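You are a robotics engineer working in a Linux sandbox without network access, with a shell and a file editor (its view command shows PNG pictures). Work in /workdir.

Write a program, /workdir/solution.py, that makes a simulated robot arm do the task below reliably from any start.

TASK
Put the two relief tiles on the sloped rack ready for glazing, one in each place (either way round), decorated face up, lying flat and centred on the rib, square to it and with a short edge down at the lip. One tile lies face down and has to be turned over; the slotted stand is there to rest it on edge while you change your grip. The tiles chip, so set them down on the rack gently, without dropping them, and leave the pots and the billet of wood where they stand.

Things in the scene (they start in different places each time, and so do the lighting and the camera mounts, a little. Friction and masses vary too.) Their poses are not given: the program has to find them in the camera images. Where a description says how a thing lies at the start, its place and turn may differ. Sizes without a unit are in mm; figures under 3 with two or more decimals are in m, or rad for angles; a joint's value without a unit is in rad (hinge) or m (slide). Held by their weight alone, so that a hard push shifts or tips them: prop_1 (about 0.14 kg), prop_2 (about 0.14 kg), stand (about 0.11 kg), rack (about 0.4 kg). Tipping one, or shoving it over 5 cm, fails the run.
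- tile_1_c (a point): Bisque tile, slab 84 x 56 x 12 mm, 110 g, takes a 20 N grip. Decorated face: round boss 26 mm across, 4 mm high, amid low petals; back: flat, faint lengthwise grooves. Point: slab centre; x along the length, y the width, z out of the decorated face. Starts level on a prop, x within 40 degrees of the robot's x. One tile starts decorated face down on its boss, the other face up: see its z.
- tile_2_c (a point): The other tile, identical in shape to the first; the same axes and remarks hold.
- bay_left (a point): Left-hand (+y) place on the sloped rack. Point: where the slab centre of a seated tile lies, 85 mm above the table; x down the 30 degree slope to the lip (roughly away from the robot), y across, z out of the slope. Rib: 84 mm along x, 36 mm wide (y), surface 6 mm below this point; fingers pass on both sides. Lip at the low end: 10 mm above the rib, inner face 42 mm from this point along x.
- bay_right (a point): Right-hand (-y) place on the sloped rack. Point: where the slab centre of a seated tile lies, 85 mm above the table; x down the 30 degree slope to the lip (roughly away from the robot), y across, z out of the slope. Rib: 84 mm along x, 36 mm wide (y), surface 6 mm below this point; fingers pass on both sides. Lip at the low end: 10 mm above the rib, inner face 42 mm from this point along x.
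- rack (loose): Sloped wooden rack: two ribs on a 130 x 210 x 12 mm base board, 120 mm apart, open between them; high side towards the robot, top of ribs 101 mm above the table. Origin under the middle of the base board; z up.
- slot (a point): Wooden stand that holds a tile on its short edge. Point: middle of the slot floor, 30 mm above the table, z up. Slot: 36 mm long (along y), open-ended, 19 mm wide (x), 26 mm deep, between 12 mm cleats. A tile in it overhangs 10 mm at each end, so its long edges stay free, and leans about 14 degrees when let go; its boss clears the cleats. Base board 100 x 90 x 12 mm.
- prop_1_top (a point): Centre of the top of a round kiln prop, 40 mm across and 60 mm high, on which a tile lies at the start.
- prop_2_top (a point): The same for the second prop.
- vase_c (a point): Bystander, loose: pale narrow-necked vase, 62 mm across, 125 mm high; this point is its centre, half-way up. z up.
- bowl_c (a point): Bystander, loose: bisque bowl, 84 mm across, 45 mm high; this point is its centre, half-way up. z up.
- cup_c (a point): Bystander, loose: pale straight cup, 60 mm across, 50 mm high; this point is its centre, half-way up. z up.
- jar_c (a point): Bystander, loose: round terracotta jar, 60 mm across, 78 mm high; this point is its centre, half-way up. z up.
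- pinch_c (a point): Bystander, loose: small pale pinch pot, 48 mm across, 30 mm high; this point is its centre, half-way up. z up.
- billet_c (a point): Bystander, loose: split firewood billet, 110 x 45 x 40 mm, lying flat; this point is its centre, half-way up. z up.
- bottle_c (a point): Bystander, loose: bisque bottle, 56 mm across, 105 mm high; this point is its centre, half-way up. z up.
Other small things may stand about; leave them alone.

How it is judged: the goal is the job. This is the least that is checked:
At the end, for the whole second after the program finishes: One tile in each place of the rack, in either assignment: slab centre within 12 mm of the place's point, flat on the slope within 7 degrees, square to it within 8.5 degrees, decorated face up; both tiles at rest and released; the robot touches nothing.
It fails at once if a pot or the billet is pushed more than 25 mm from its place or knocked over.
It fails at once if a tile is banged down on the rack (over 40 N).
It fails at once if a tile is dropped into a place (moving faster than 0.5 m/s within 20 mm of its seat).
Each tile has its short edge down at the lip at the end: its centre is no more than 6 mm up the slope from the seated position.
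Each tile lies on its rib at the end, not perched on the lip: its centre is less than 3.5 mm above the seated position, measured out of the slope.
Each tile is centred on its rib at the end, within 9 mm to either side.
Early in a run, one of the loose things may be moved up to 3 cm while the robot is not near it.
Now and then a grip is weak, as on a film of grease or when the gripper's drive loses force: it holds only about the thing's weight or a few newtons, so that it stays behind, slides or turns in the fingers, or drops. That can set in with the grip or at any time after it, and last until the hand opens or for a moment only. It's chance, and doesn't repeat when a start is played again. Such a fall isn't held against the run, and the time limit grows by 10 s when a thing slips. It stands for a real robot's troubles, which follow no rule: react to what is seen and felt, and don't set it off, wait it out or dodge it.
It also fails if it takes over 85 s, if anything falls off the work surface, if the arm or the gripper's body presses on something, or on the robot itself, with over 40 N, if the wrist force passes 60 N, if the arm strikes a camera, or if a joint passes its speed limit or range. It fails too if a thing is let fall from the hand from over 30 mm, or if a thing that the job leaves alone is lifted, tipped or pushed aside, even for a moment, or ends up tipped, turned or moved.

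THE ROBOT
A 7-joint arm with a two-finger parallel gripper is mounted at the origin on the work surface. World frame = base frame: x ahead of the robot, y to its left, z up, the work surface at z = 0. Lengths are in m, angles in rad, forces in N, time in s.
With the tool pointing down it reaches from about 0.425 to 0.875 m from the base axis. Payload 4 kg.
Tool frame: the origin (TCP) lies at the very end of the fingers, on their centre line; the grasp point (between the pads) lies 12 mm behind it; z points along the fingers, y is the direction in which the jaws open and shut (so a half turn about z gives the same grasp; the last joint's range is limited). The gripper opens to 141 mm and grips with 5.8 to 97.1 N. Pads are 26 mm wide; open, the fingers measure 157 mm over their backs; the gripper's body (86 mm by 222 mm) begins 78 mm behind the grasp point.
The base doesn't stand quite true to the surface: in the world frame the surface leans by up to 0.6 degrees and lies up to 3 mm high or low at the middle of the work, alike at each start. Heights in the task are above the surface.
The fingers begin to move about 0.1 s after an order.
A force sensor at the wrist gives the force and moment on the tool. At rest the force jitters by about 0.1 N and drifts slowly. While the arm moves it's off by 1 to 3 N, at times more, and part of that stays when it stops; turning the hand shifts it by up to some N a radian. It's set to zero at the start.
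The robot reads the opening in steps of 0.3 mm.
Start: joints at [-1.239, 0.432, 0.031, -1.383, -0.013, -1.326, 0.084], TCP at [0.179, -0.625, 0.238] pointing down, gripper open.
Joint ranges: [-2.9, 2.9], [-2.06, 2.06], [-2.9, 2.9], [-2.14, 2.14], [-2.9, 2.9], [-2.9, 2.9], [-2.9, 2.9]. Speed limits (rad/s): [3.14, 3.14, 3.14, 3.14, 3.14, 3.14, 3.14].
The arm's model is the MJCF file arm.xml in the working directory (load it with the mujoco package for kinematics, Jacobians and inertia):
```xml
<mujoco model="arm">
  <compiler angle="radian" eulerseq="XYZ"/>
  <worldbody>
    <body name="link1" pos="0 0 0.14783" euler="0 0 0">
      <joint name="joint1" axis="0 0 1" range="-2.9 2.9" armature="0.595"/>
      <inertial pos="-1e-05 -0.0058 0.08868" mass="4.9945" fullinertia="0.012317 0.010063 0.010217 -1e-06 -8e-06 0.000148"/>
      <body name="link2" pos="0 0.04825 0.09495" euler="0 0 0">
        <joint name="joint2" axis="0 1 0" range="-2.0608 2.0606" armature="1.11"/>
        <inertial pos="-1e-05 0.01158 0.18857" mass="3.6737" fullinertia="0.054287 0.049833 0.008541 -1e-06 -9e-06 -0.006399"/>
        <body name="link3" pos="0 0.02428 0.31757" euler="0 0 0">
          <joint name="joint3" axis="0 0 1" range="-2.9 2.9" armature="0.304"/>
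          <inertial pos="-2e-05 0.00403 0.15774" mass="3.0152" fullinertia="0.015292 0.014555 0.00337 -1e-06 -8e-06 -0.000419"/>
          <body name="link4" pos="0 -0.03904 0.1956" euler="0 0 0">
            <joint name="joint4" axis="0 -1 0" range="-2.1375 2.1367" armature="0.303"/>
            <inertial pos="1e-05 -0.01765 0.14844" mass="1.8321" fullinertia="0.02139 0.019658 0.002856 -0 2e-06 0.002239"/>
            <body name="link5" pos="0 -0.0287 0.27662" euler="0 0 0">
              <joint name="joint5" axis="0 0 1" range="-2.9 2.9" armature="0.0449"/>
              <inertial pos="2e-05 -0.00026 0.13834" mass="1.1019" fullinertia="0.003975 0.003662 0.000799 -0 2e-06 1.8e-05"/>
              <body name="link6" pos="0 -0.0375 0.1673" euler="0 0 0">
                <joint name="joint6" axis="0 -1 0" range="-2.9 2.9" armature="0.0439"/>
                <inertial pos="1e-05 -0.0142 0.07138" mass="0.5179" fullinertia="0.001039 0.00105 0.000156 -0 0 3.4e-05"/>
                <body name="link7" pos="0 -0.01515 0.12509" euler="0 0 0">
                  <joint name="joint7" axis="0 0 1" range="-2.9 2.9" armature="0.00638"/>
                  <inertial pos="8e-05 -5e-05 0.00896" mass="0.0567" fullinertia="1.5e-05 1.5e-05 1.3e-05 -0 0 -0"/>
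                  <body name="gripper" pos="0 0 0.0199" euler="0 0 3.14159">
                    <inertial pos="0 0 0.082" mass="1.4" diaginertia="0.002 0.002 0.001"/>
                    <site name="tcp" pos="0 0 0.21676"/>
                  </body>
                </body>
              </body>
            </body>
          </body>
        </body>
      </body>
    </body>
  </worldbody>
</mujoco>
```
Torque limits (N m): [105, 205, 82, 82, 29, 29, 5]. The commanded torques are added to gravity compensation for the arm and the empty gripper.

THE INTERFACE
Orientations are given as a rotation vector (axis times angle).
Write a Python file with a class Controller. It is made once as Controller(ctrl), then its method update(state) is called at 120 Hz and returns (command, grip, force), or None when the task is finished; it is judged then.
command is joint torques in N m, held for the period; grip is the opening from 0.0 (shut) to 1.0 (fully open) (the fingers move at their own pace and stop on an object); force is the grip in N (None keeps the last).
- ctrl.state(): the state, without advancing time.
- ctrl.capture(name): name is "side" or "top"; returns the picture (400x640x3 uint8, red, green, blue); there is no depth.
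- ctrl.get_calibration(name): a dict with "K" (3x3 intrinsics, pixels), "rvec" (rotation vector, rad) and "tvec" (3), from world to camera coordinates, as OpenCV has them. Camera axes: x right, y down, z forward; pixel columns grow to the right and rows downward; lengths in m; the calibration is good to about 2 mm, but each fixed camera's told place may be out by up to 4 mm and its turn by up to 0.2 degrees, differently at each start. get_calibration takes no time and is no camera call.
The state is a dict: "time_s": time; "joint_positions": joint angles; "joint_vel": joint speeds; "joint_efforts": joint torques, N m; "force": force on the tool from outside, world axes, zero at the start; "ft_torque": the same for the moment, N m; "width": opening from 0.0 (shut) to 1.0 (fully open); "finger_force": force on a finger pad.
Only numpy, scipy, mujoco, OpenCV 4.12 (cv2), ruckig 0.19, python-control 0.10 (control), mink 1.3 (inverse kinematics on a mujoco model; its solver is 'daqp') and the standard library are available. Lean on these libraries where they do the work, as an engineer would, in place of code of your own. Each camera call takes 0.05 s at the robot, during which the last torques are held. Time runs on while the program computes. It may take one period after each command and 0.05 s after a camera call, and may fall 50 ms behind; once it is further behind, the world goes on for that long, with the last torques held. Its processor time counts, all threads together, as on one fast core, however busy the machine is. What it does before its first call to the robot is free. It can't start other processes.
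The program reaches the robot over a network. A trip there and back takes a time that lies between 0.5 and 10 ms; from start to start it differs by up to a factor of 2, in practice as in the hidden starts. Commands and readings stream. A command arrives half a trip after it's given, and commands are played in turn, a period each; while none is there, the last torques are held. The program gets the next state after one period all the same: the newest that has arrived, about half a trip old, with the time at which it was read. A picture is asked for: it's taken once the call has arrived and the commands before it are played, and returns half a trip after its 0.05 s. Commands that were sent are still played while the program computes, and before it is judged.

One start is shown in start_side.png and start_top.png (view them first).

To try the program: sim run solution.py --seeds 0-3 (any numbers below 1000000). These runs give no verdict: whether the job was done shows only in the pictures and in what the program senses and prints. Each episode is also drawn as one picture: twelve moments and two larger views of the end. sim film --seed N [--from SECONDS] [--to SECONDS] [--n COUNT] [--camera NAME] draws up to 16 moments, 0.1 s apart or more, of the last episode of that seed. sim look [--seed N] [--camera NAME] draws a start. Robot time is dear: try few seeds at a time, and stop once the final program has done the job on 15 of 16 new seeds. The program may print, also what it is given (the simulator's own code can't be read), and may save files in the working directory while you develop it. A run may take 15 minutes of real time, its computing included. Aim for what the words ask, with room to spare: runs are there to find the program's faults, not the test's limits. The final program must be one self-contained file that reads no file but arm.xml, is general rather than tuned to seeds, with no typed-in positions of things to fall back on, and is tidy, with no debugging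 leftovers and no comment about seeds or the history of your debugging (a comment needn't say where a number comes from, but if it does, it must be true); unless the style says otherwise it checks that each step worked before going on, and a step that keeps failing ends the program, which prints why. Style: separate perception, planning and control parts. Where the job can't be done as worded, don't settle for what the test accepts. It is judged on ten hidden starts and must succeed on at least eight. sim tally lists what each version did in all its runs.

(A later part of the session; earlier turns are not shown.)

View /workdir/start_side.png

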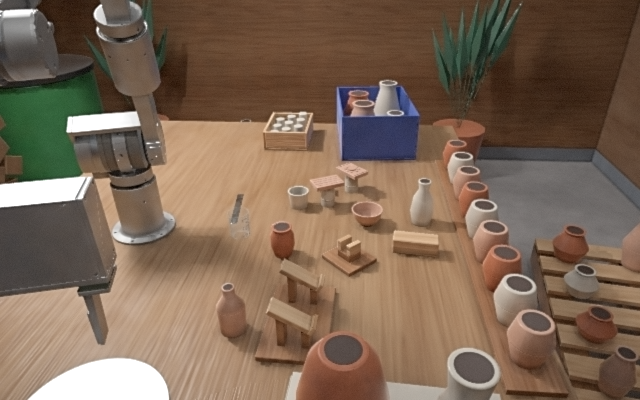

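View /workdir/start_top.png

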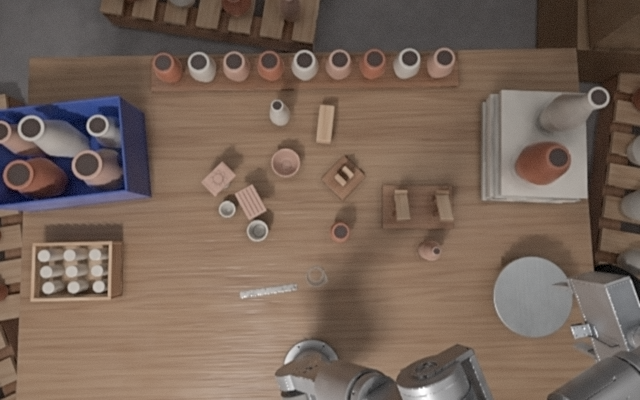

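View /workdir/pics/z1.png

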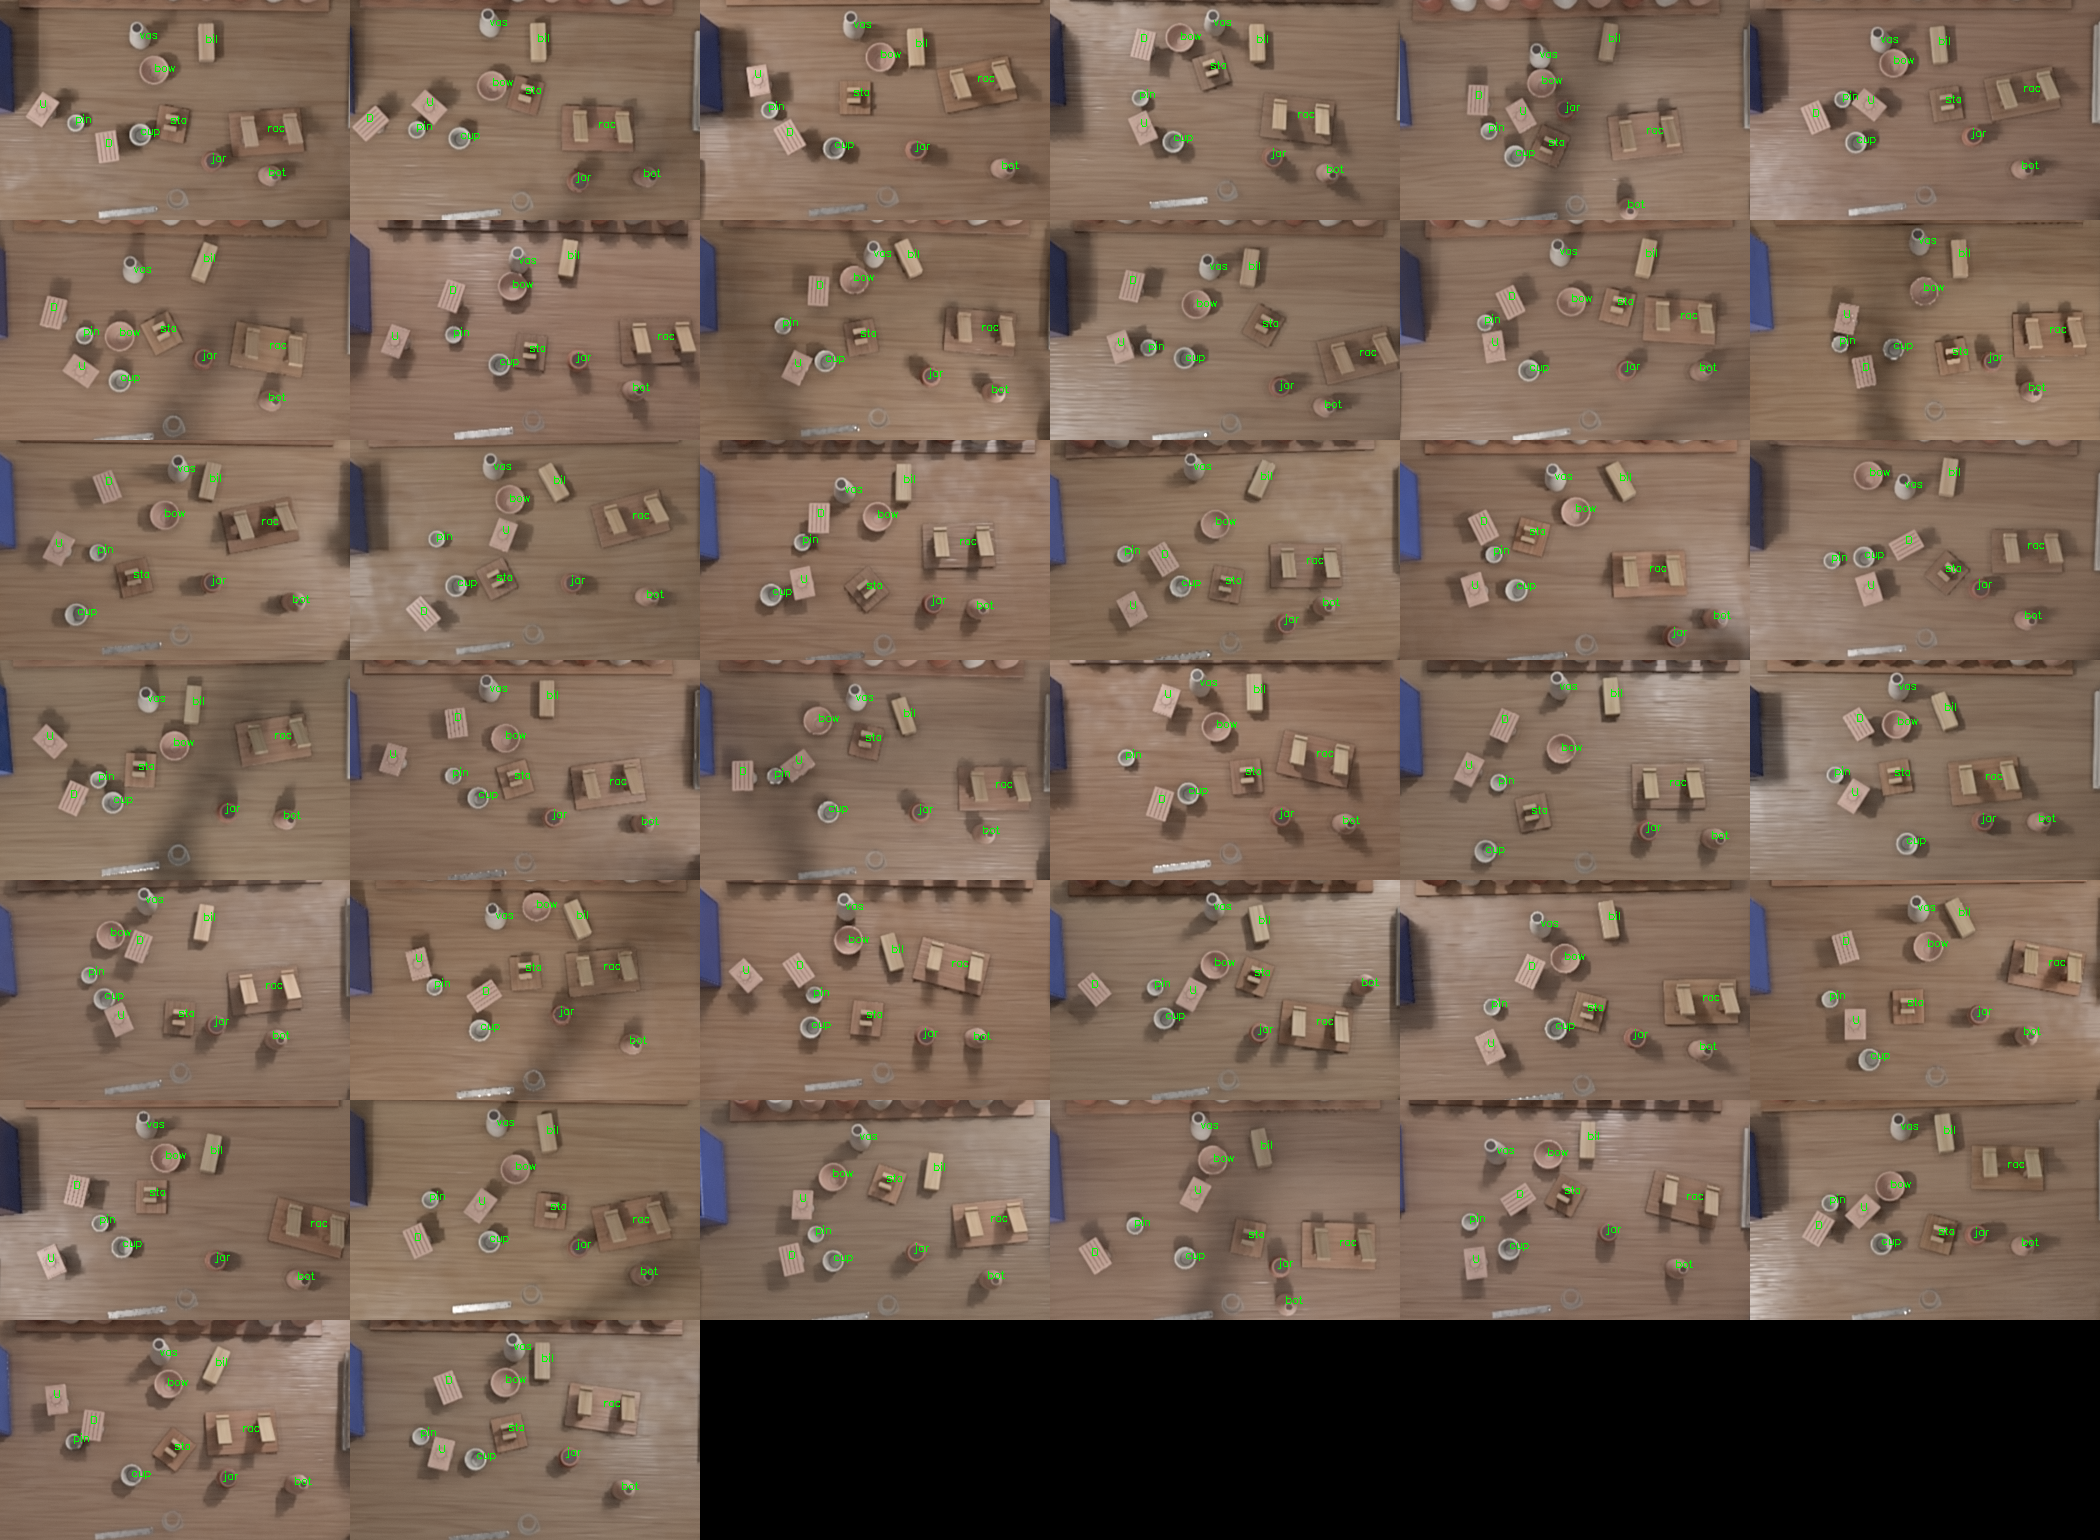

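```bash
cd /workdir; cat > dev/d5.py <<'E'
from common import *
import common,os
common.RECOGNISED=.2
arm=Arm()
def why(P,tool):
    tilt=np.arccos(np.clip(-tool[2,2],-1,1))
    q=arm.solve(tool,spare=True)
    if q is None: return 'ik'
    path=arm.line(q,shift(z=.075)@tool)
    if path is None: return 'line'
    c=P.clearances[-1];g=[c.along([x]) for x in path];k=np.argmin(g)
    if g[k]>.0025: return '+%d'%(g[k]/MM)
    c.along([path[k]]);i=(c.data.contact.dist-.006*~c.model.geom_group[c.data.contact.geom].any(axis=1)).argmin();a,b=sorted(c.data.contact.geom[i]);return f'{a}/{b}:{g[k]/MM:.0f}'
for s in map(int,sys.argv[1:]):
    sc=Scene(load(s));k=min(TILES,key=lambda k:sc.poses[k][2,2]);P=Planner(arm,sc,k);print('seed',s,{k[:6]:round(float(v),2) for k,v in sc.scores.items() if v<.4})
    for n,T in (('down',sc.poses[k]),('up',sc.poses[max(TILES,key=lambda k:sc.poses[k][2,2])]),('stand',place_pose(sc,'stand')),(0,place_pose(sc,0)),(1,place_pose(sc,1))):
        y=T[:3,1]*np.sign(T[1,1]);ya=np.arctan2(-y[0],y[1])
        print(' ',n,T[:3,3],round(ya/DEG),*[f'[{a}]'+why(P,shift(*T[:3,3])@turn(z=ya)@turn(y=-a*DEG)@turn(x=np.pi)@shift(z=.012)) for a in (-67,-60,-52,-45,-37,-30,-15,0,15,30,45)])
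m=P.clearances[0].model
print([(i,m.body(m.geom_bodyid[i]).name,(m.geom_size[i]*1e3).astype(int).tolist()) for i in range(m.ngeom)])
E
OMP_NUM_THREADS=1 python dev/d5.py 0 2 5 7 11 12 13 15 19 20 21 27 31
```

```text
seed 0 {}
  down [0.408 0.177 0.067] 9 [-67]16/36:-66 [-60]+13 [-52]+13 [-45]+13 [-37]16/36:-144 [-30]+13 [-15]+13 [0]+13 [15]ik [30]ik [45]ik
  up [0.511 0.363 0.062] -30 [-67]+5 [-60]+5 [-52]+5 [-45]+5 [-37]+5 [-30]+5 [-15]1/36:-6 [0]1/36:-17 [15]1/36:-32 [30]1/36:-36 [45]2/34:-123
  stand [0.48  0.001 0.07 ] -10 [-67]0/33:-789 [-60]+9 [-52]+15 [-45]14/40:-64 [-37]+15 [-30]+15 [-15]+15 [0]+15 [15]+15 [30]ik [45]ik
  0 [ 0.453 -0.218  0.085] 5 [-67]6/37:-175 [-60]+15 [-52]+15 [-45]+15 [-37]+15 [-30]+15 [-15]+15 [0]+15 [15]+15 [30]ik [45]ik
  1 [ 0.464 -0.337  0.086] 5 [-67]6/37:-175 [-60]+15 [-52]+15 [-45]+15 [-37]+15 [-30]+15 [-15]+15 [0]+15 [15]+15 [30]+15 [45]+5
seed 2 {}
  down [0.432 0.251 0.07 ] 32 [-67]1/36:-303 [-60]2/33:-90 [-52]+13 [-45]+13 [-37]+13 [-30]+13 [-15]+13 [0]+13 [15]+13 [30]ik [45]ik
  up [0.591 0.345 0.066] 10 [-67]ik [-60]ik [-52]30/35:-160 [-45]1/36:-18 [-37]1/36:-12 [-30]1/36:-9 [-15]1/36:-2 [0]+2 [15]+5 [30]+5 [45]+5
  stand [0.553 0.077 0.073] 0 [-67]11/37:-155 [-60]21/36:-10 [-52]+13 [-45]14/38:-45 [-37]+15 [-30]+15 [-15]+15 [0]+15 [15]+15 [30]+15 [45]ik
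  0 [ 0.579 -0.219  0.089] 11 [-67]0/36:-1056 [-60]0/36:-585 [-52]+15 [-45]+15 [-37]+15 [-30]+15 [-15]+15 [0]+15 [15]+15 [30]+15 [45]+15
  1 [ 0.602 -0.336  0.089] 11 [-67]ik [-60]29/36:-119 [-52]+15 [-45]+15 [-37]+15 [-30]+15 [-15]+15 [0]+15 [15]+15 [30]+15 [45]+15
seed 5 {}
  down [0.489 0.29  0.071] 25 [-67]2/33:-16 [-60]1/36:-10 [-52]1/36:-5 [-45]+5 [-37]+13 [-30]+13 [-15]+13 [0]+13 [15]+13 [30]15/36:-96 [45]ik
  up [0.524 0.139 0.068] 51 [-67]1/33:-161 [-60]1/33:-177 [-52]1/33:-102 [-45]+5 [-37]+5 [-30]+5 [-15]+5 [0]+5 [15]+5 [30]+5 [45]ik
  stand [ 0.534 -0.082  0.074] 7 [-67]11/37:-154 [-60]+15 [-52]+15 [-45]24/37:-94 [-37]+15 [-30]+15 [-15]+15 [0]+15 [15]+15 [30]+15 [45]ik
  0 [ 0.555 -0.251  0.088] 10 [-67]0/36:-570 [-60]+15 [-52]+15 [-45]+15 [-37]+15 [-30]+15 [-15]+15 [0]+15 [15]+15 [30]+15 [45]+15
  1 [ 0.575 -0.369  0.089] 10 [-67]0/36:-466 [-60]0/36:-466 [-52]+15 [-45]+15 [-37]+15 [-30]+15 [-15]+15 [0]+15 [15]+15 [30]+15 [45]+15
seed 7 {}
  down [0.608 0.218 0.07 ] -16 [-67]0/36:-7 [-60]21/36:-3 [-52]21/36:1 [-45]+13 [-37]+13 [-30]+13 [-15]+13 [0]+13 [15]+13 [30]+13 [45]+13
  up [0.475 0.369 0.066] -18 [-67]+5 [-60]+4 [-52]1/36:1 [-45]1/36:-2 [-37]1/36:-6 [-30]1/36:-68 [-15]1/36:-16 [0]1/36:-16 [15]1/36:-16 [30]1/36:-16 [45]2/36:-5
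  stand [ 0.461 -0.007  0.074] -2 [-67]11/37:-155 [-60]+15 [-52]+15 [-45]14/40:-64 [-37]+15 [-30]+15 [-15]+15 [0]+15 [15]+15 [30]ik [45]ik
  0 [ 0.499 -0.313  0.091] 4 [-67]6/37:-174 [-60]+15 [-52]+15 [-45]+15 [-37]+15 [-30]+15 [-15]+15 [0]+15 [15]+15 [30]+15 [45]23/37:-0
  1 [ 0.506 -0.433  0.091] 4 [-67]6/37:-174 [-60]3/36:-17 [-52]3/36:-18 [-45]3/36:-18 [-37]3/36:-19 [-30]3/36:-20 [-15]3/36:-21 [0]3/36:-23 [15]3/36:-24 [30]3/36:-24 [45]3/36:-24
seed 11 {}
  down [0.377 0.18  0.072] 12 [-67]16/37:-21 [-60]16/37:-15 [-52]16/37:-3 [-45]+7 [-37]+13 [-30]+13 [-15]+13 [0]+13 [15]ik [30]ik [45]ik
  up [0.526 0.233 0.068] -11 [-67]+5 [-60]+5 [-52]+5 [-45]+5 [-37]+5 [-30]+5 [-15]+5 [0]+5 [15]+5 [30]+5 [45]+5
  stand [ 0.423 -0.072  0.075] 10 [-67]11/37:-155 [-60]+15 [-52]+15 [-45]14/41:-45 [-37]+15 [-30]+15 [-15]+15 [0]+15 [15]ik [30]ik [45]ik
  0 [ 0.485 -0.296  0.089] 2 [-67]6/37:-175 [-60]+15 [-52]+15 [-45]+15 [-37]+15 [-30]+15 [-15]+15 [0]+15 [15]+15 [30]+15 [45]+15
  1 [ 0.49  -0.415  0.089] 2 [-67]6/37:-175 [-60]3/36:-1 [-52]3/36:-1 [-45]3/36:-2 [-37]3/36:-2 [-30]3/36:-2 [-15]3/36:-3 [0]3/36:-4 [15]3/36:-4 [30]3/36:-4 [45]3/36:-4
seed 12 {}
  down [0.676 0.196 0.068] 23 [-67]ik [-60]ik [-52]ik [-45]line [-37]0/36:-187 [-30]0/36:-169 [-15]+13 [0]+13 [15]+13 [30]16/36:-168 [45]ik
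  up [0.502 0.326 0.065] -26 [-67]0/35:-150 [-60]+5 [-52]+5 [-45]+5 [-37]+5 [-30]+5 [-15]+5 [0]+5 [15]+5 [30]+5 [45]+5
  stand [0.425 0.12  0.069] 13 [-67]11/37:-155 [-60]+15 [-52]+15 [-45]14/43:-64 [-37]+15 [-30]+15 [-15]+15 [0]+15 [15]ik [30]ik [45]ik
  0 [ 0.571 -0.187  0.086] 12 [-67]0/36:-617 [-60]0/36:-1034 [-52]+15 [-45]+15 [-37]+15 [-30]+15 [-15]+15 [0]+15 [15]+15 [30]+15 [45]+15
  1 [ 0.596 -0.305  0.087] 12 [-67]0/36:-1087 [-60]+6 [-52]+15 [-45]+15 [-37]+15 [-30]+15 [-15]+15 [0]+15 [15]+15 [30]+15 [45]+15
seed 13 {}
  down [0.332 0.289 0.068] 42 [-67]1/36:-473 [-60]1/36:-480 [-52]1/36:-482 [-45]4/36:-129 [-37]4/41:-9 [-30]4/41:-9 [-15]4/41:-8 [0]4/41:-6 [15]ik [30]ik [45]ik
  up [0.549 0.064 0.065] -21 [-67]0/36:-253 [-60]21/36:-26 [-52]21/36:-4 [-45]+5 [-37]+5 [-30]+5 [-15]+5 [0]+5 [15]+5 [30]+5 [45]ik
  stand [0.424 0.087 0.071] 26 [-67]11/37:-155 [-60]15/37:-147 [-52]+3 [-45]14/38:-45 [-37]+15 [-30]+15 [-15]+15 [0]+15 [15]ik [30]ik [45]ik
  0 [ 0.584 -0.256  0.087] 14 [-67]0/36:-1070 [-60]0/36:-553 [-52]+15 [-45]+15 [-37]+15 [-30]+15 [-15]+15 [0]+15 [15]+15 [30]+15 [45]+15
  1 [ 0.613 -0.372  0.087] 14 [-67]ik [-60]30/35:-144 [-52]+5 [-45]+15 [-37]+15 [-30]+15 [-15]+15 [0]+15 [15]+15 [30]+10 [45]3/36:2
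seed 15 {}
  down [0.507 0.163 0.069] 31 [-67]+13 [-60]+13 [-52]+13 [-45]+13 [-37]+13 [-30]+13 [-15]+13 [0]+13 [15]+13 [30]ik [45]ik
  up [0.37  0.252 0.065] 28 [-67]1/34:-449 [-60]+5 [-52]+5 [-45]+5 [-37]+5 [-30]+5 [-15]+5 [0]+5 [15]ik [30]ik [45]ik
  stand [ 0.434 -0.01   0.071] -12 [-67]11/37:-154 [-60]+15 [-52]+15 [-45]14/40:-64 [-37]+15 [-30]+15 [-15]+15 [0]+15 [15]ik [30]ik [45]ik
  0 [ 0.486 -0.188  0.087] -1 [-67]6/37:-174 [-60]+15 [-52]+15 [-45]+15 [-37]+15 [-30]+15 [-15]+15 [0]+15 [15]+15 [30]ik [45]ik
  1 [ 0.483 -0.308  0.088] -1 [-67]6/37:-174 [-60]6/37:-189 [-52]+15 [-45]+15 [-37]+15 [-30]+15 [-15]+15 [0]+15 [15]+15 [30]+11 [45]ik
seed 19 {}
  down [0.663 0.18  0.069] 8 [-67]ik [-60]ik [-52]ik [-45]21/36:-38 [-37]21/36:-26 [-30]21/36:-16 [-15]21/36:2 [0]+13 [15]+13 [30]+13 [45]ik
  up [0.559 0.357 0.066] -16 [-67]0/36:-571 [-60]0/36:-575 [-52]+5 [-45]+5 [-37]+3 [-30]1/36:1 [-15]1/36:-6 [0]1/36:-12 [15]1/36:-20 [30]1/36:-28 [45]1/36:-28
  stand [0.508 0.013 0.07 ] 15 [-67]11/37:-154 [-60]+4 [-52]+15 [-45]14/40:-64 [-37]+15 [-30]+15 [-15]+15 [0]+15 [15]+15 [30]ik [45]ik
  0 [ 0.485 -0.203  0.087] 8 [-67]0/33:-877 [-60]+15 [-52]+15 [-45]+15 [-37]+15 [-30]+15 [-15]+15 [0]+15 [15]+15 [30]+15 [45]ik
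  1 [ 0.502 -0.322  0.087] 8 [-67]6/37:-175 [-60]+15 [-52]+15 [-45]+15 [-37]+15 [-30]+15 [-15]+15 [0]+15 [15]+15 [30]+13 [45]23/37:-10
seed 20 {}
  down [0.5   0.362 0.065] 3 [-67]2/33:-163 [-60]2/33:-132 [-52]1/36:-17 [-45]1/36:-16 [-37]1/36:-15 [-30]1/36:-14 [-15]1/36:-12 [0]1/36:-11 [15]1/36:-10 [30]1/36:-9 [45]+13
  up [0.533 0.207 0.061] -52 [-67]18/36:2 [-60]+5 [-52]+5 [-45]+5 [-37]+5 [-30]+5 [-15]+5 [0]+5 [15]+5 [30]+5 [45]+5
  stand [0.617 0.014 0.069] -12 [-67]ik [-60]21/36:-56 [-52]21/36:-43 [-45]14/38:-45 [-37]21/36:-17 [-30]21/36:-6 [-15]+15 [0]+15 [15]+15 [30]16/36:-175 [45]ik
  0 [ 0.481 -0.313  0.088] 2 [-67]6/37:-175 [-60]+15 [-52]+15 [-45]+15 [-37]+15 [-30]+15 [-15]+15 [0]+15 [15]+15 [30]+15 [45]23/37:-7
  1 [ 0.485 -0.432  0.088] 2 [-67]6/37:-175 [-60]3/36:-18 [-52]3/36:-18 [-45]3/36:-19 [-37]3/36:-19 [-30]3/36:-19 [-15]3/36:-20 [0]3/36:-21 [15]3/36:-21 [30]3/36:-21 [45]3/36:-20
seed 21 {'stand': 0.3}
  down [0.624 0.313 0.066] 22 [-67]ik [-60]ik [-52]ik [-45]1/36:-13 [-37]1/36:-116 [-30]+6 [-15]+13 [0]+13 [15]+13 [30]+13 [45]ik
  up [0.477 0.335 0.071] -16 [-67]15/37:-4 [-60]+5 [-52]+5 [-45]+5 [-37]+5 [-30]+5 [-15]+5 [0]+5 [15]+5 [30]+5 [45]+5
  stand [ 0.445 -0.076  0.07 ] 13 [-67]11/37:-155 [-60]+11 [-52]+15 [-45]14/43:-64 [-37]+15 [-30]+15 [-15]+17 [0]+15 [15]+16 [30]ik [45]ik
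  0 [ 0.441 -0.314  0.082] -2 [-67]6/37:-175 [-60]+13 [-52]+15 [-45]+15 [-37]+15 [-30]+15 [-15]+15 [0]+15 [15]+15 [30]+15 [45]ik
  1 [ 0.438 -0.434  0.082] -2 [-67]6/37:-175 [-60]3/36:-27 [-52]3/36:-27 [-45]3/36:-26 [-37]3/36:-26 [-30]3/36:-25 [-15]3/36:-24 [0]3/36:-22 [15]3/36:-12 [30]+11 [45]+15
seed 27 {}
  down [0.555 0.222 0.068] 36 [-67]1/35:-466 [-60]1/36:-567 [-52]+4 [-45]+13 [-37]+13 [-30]+13 [-15]+13 [0]+13 [15]+13 [30]+13 [45]ik
  up [0.536 0.371 0.065] 43 [-67]ik [-60]ik [-52]1/36:-96 [-45]2/35:-152 [-37]2/35:-146 [-30]1/36:-59 [-15]1/36:-37 [0]1/36:-14 [15]1/36:-520 [30]1/36:-532 [45]1/36:-313
  stand [0.425 0.027 0.072] -4 [-67]11/37:-155 [-60]+15 [-52]+15 [-45]14/40:-64 [-37]+15 [-30]+15 [-15]+15 [0]+15 [15]ik [30]ik [45]ik
  0 [ 0.596 -0.164  0.087] -14 [-67]ik [-60]+15 [-52]+15 [-45]+15 [-37]+15 [-30]+15 [-15]+15 [0]+15 [15]+15 [30]+15 [45]ik
  1 [ 0.567 -0.28   0.087] -14 [-67]ik [-60]line [-52]+15 [-45]+15 [-37]+15 [-30]+15 [-15]+15 [0]+15 [15]+15 [30]+15 [45]+15
seed 31 {'bottle': 0.26}
  down [0.611 0.236 0.067] -9 [-67]line [-60]21/36:-31 [-52]21/36:-31 [-45]21/36:-31 [-37]21/36:-18 [-30]21/36:-7 [-15]+13 [0]+13 [15]+13 [30]+13 [45]+13
  up [0.456 0.198 0.063] -16 [-67]19/37:-19 [-60]19/37:-7 [-52]+5 [-45]+5 [-37]+5 [-30]+5 [-15]+5 [0]+5 [15]+5 [30]ik [45]ik
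  stand [0.442 0.09  0.067] -18 [-67]11/37:-155 [-60]7/36:-114 [-52]7/36:-114 [-45]7/36:-109 [-37]+15 [-30]+15 [-15]+17 [0]+15 [15]+16 [30]ik [45]ik
  0 [ 0.553 -0.088  0.082] 4 [-67]6/37:-175 [-60]+15 [-52]+15 [-45]+15 [-37]+15 [-30]+15 [-15]+15 [0]+15 [15]+15 [30]+15 [45]ik
  1 [ 0.561 -0.208  0.083] 4 [-67]6/37:-175 [-60]+15 [-52]+15 [-45]+15 [-37]+15 [-30]+15 [-15]+15 [0]+15 [15]+15 [30]+15 [45]ik
[(0, 'world', [84, 800, 55]), (1, 'world', [170, 165, 85]), (2, 'world', [315, 135, 110]), (3, 'world', [190, 135, 160]), (4, 'world', [75, 665, 35]), (5, 'world', [0, 0, 1000]), (6, 'world', [65, 105, 6]), (7, 'world', [42, 18, 5]), (8, 'world', [42, 18, 5]), (9, 'world', [4, 18, 10]), (10, 'world', [4, 18, 10]), (11, 'world', [50, 45, 6]), (12, 'world', [21, 18, 9]), (13, 'world', [6, 18, 13]), (14, 'world', [6, 18, 13]), (15, 'world', [42, 28, 6]), (16, 'world', [20, 30, 0]), (17, 'world', [20, 30, 0]), (18, 'world', [42, 22, 0]), (19, 'world', [30, 25, 0]), (20, 'world', [30, 39, 0]), (21, 'world', [31, 62, 0]), (22, 'world', [24, 15, 0]), (23, 'world', [28, 52, 0]), (24, 'world', [55, 22, 20]), (25, 'link1', [75, 92, 155]), (26, 'link2', [55, 60, 160]), (27, 'link3', [50, 50, 70]), (28, 'link3', [60, 67, 60]), (29, 'link4', [45, 25, 107]), (30, 'link4', [36, 35, 60]), (31, 'link5', [34, 34, 15]), (32, 'link5', [32, 18, 52]), (33, 'link5', [38, 50, 37]), (34, 'link6', [34, 20, 37]), (35, 'link6', [28, 28, 54]), (36, 'gripper', [43, 111, 63]), (37, 'gripper', [62, 16, 22]), (38, 'gripper', [13, 4, 10]), (39, 'gripper', [13, 6, 15]), (40, 'gripper', [13, 7, 18]), (41, 'gripper', [13, 4, 10]), (42, 'gripper', [13, 6, 15]), (43, 'gripper', [13, 7, 18])]
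```

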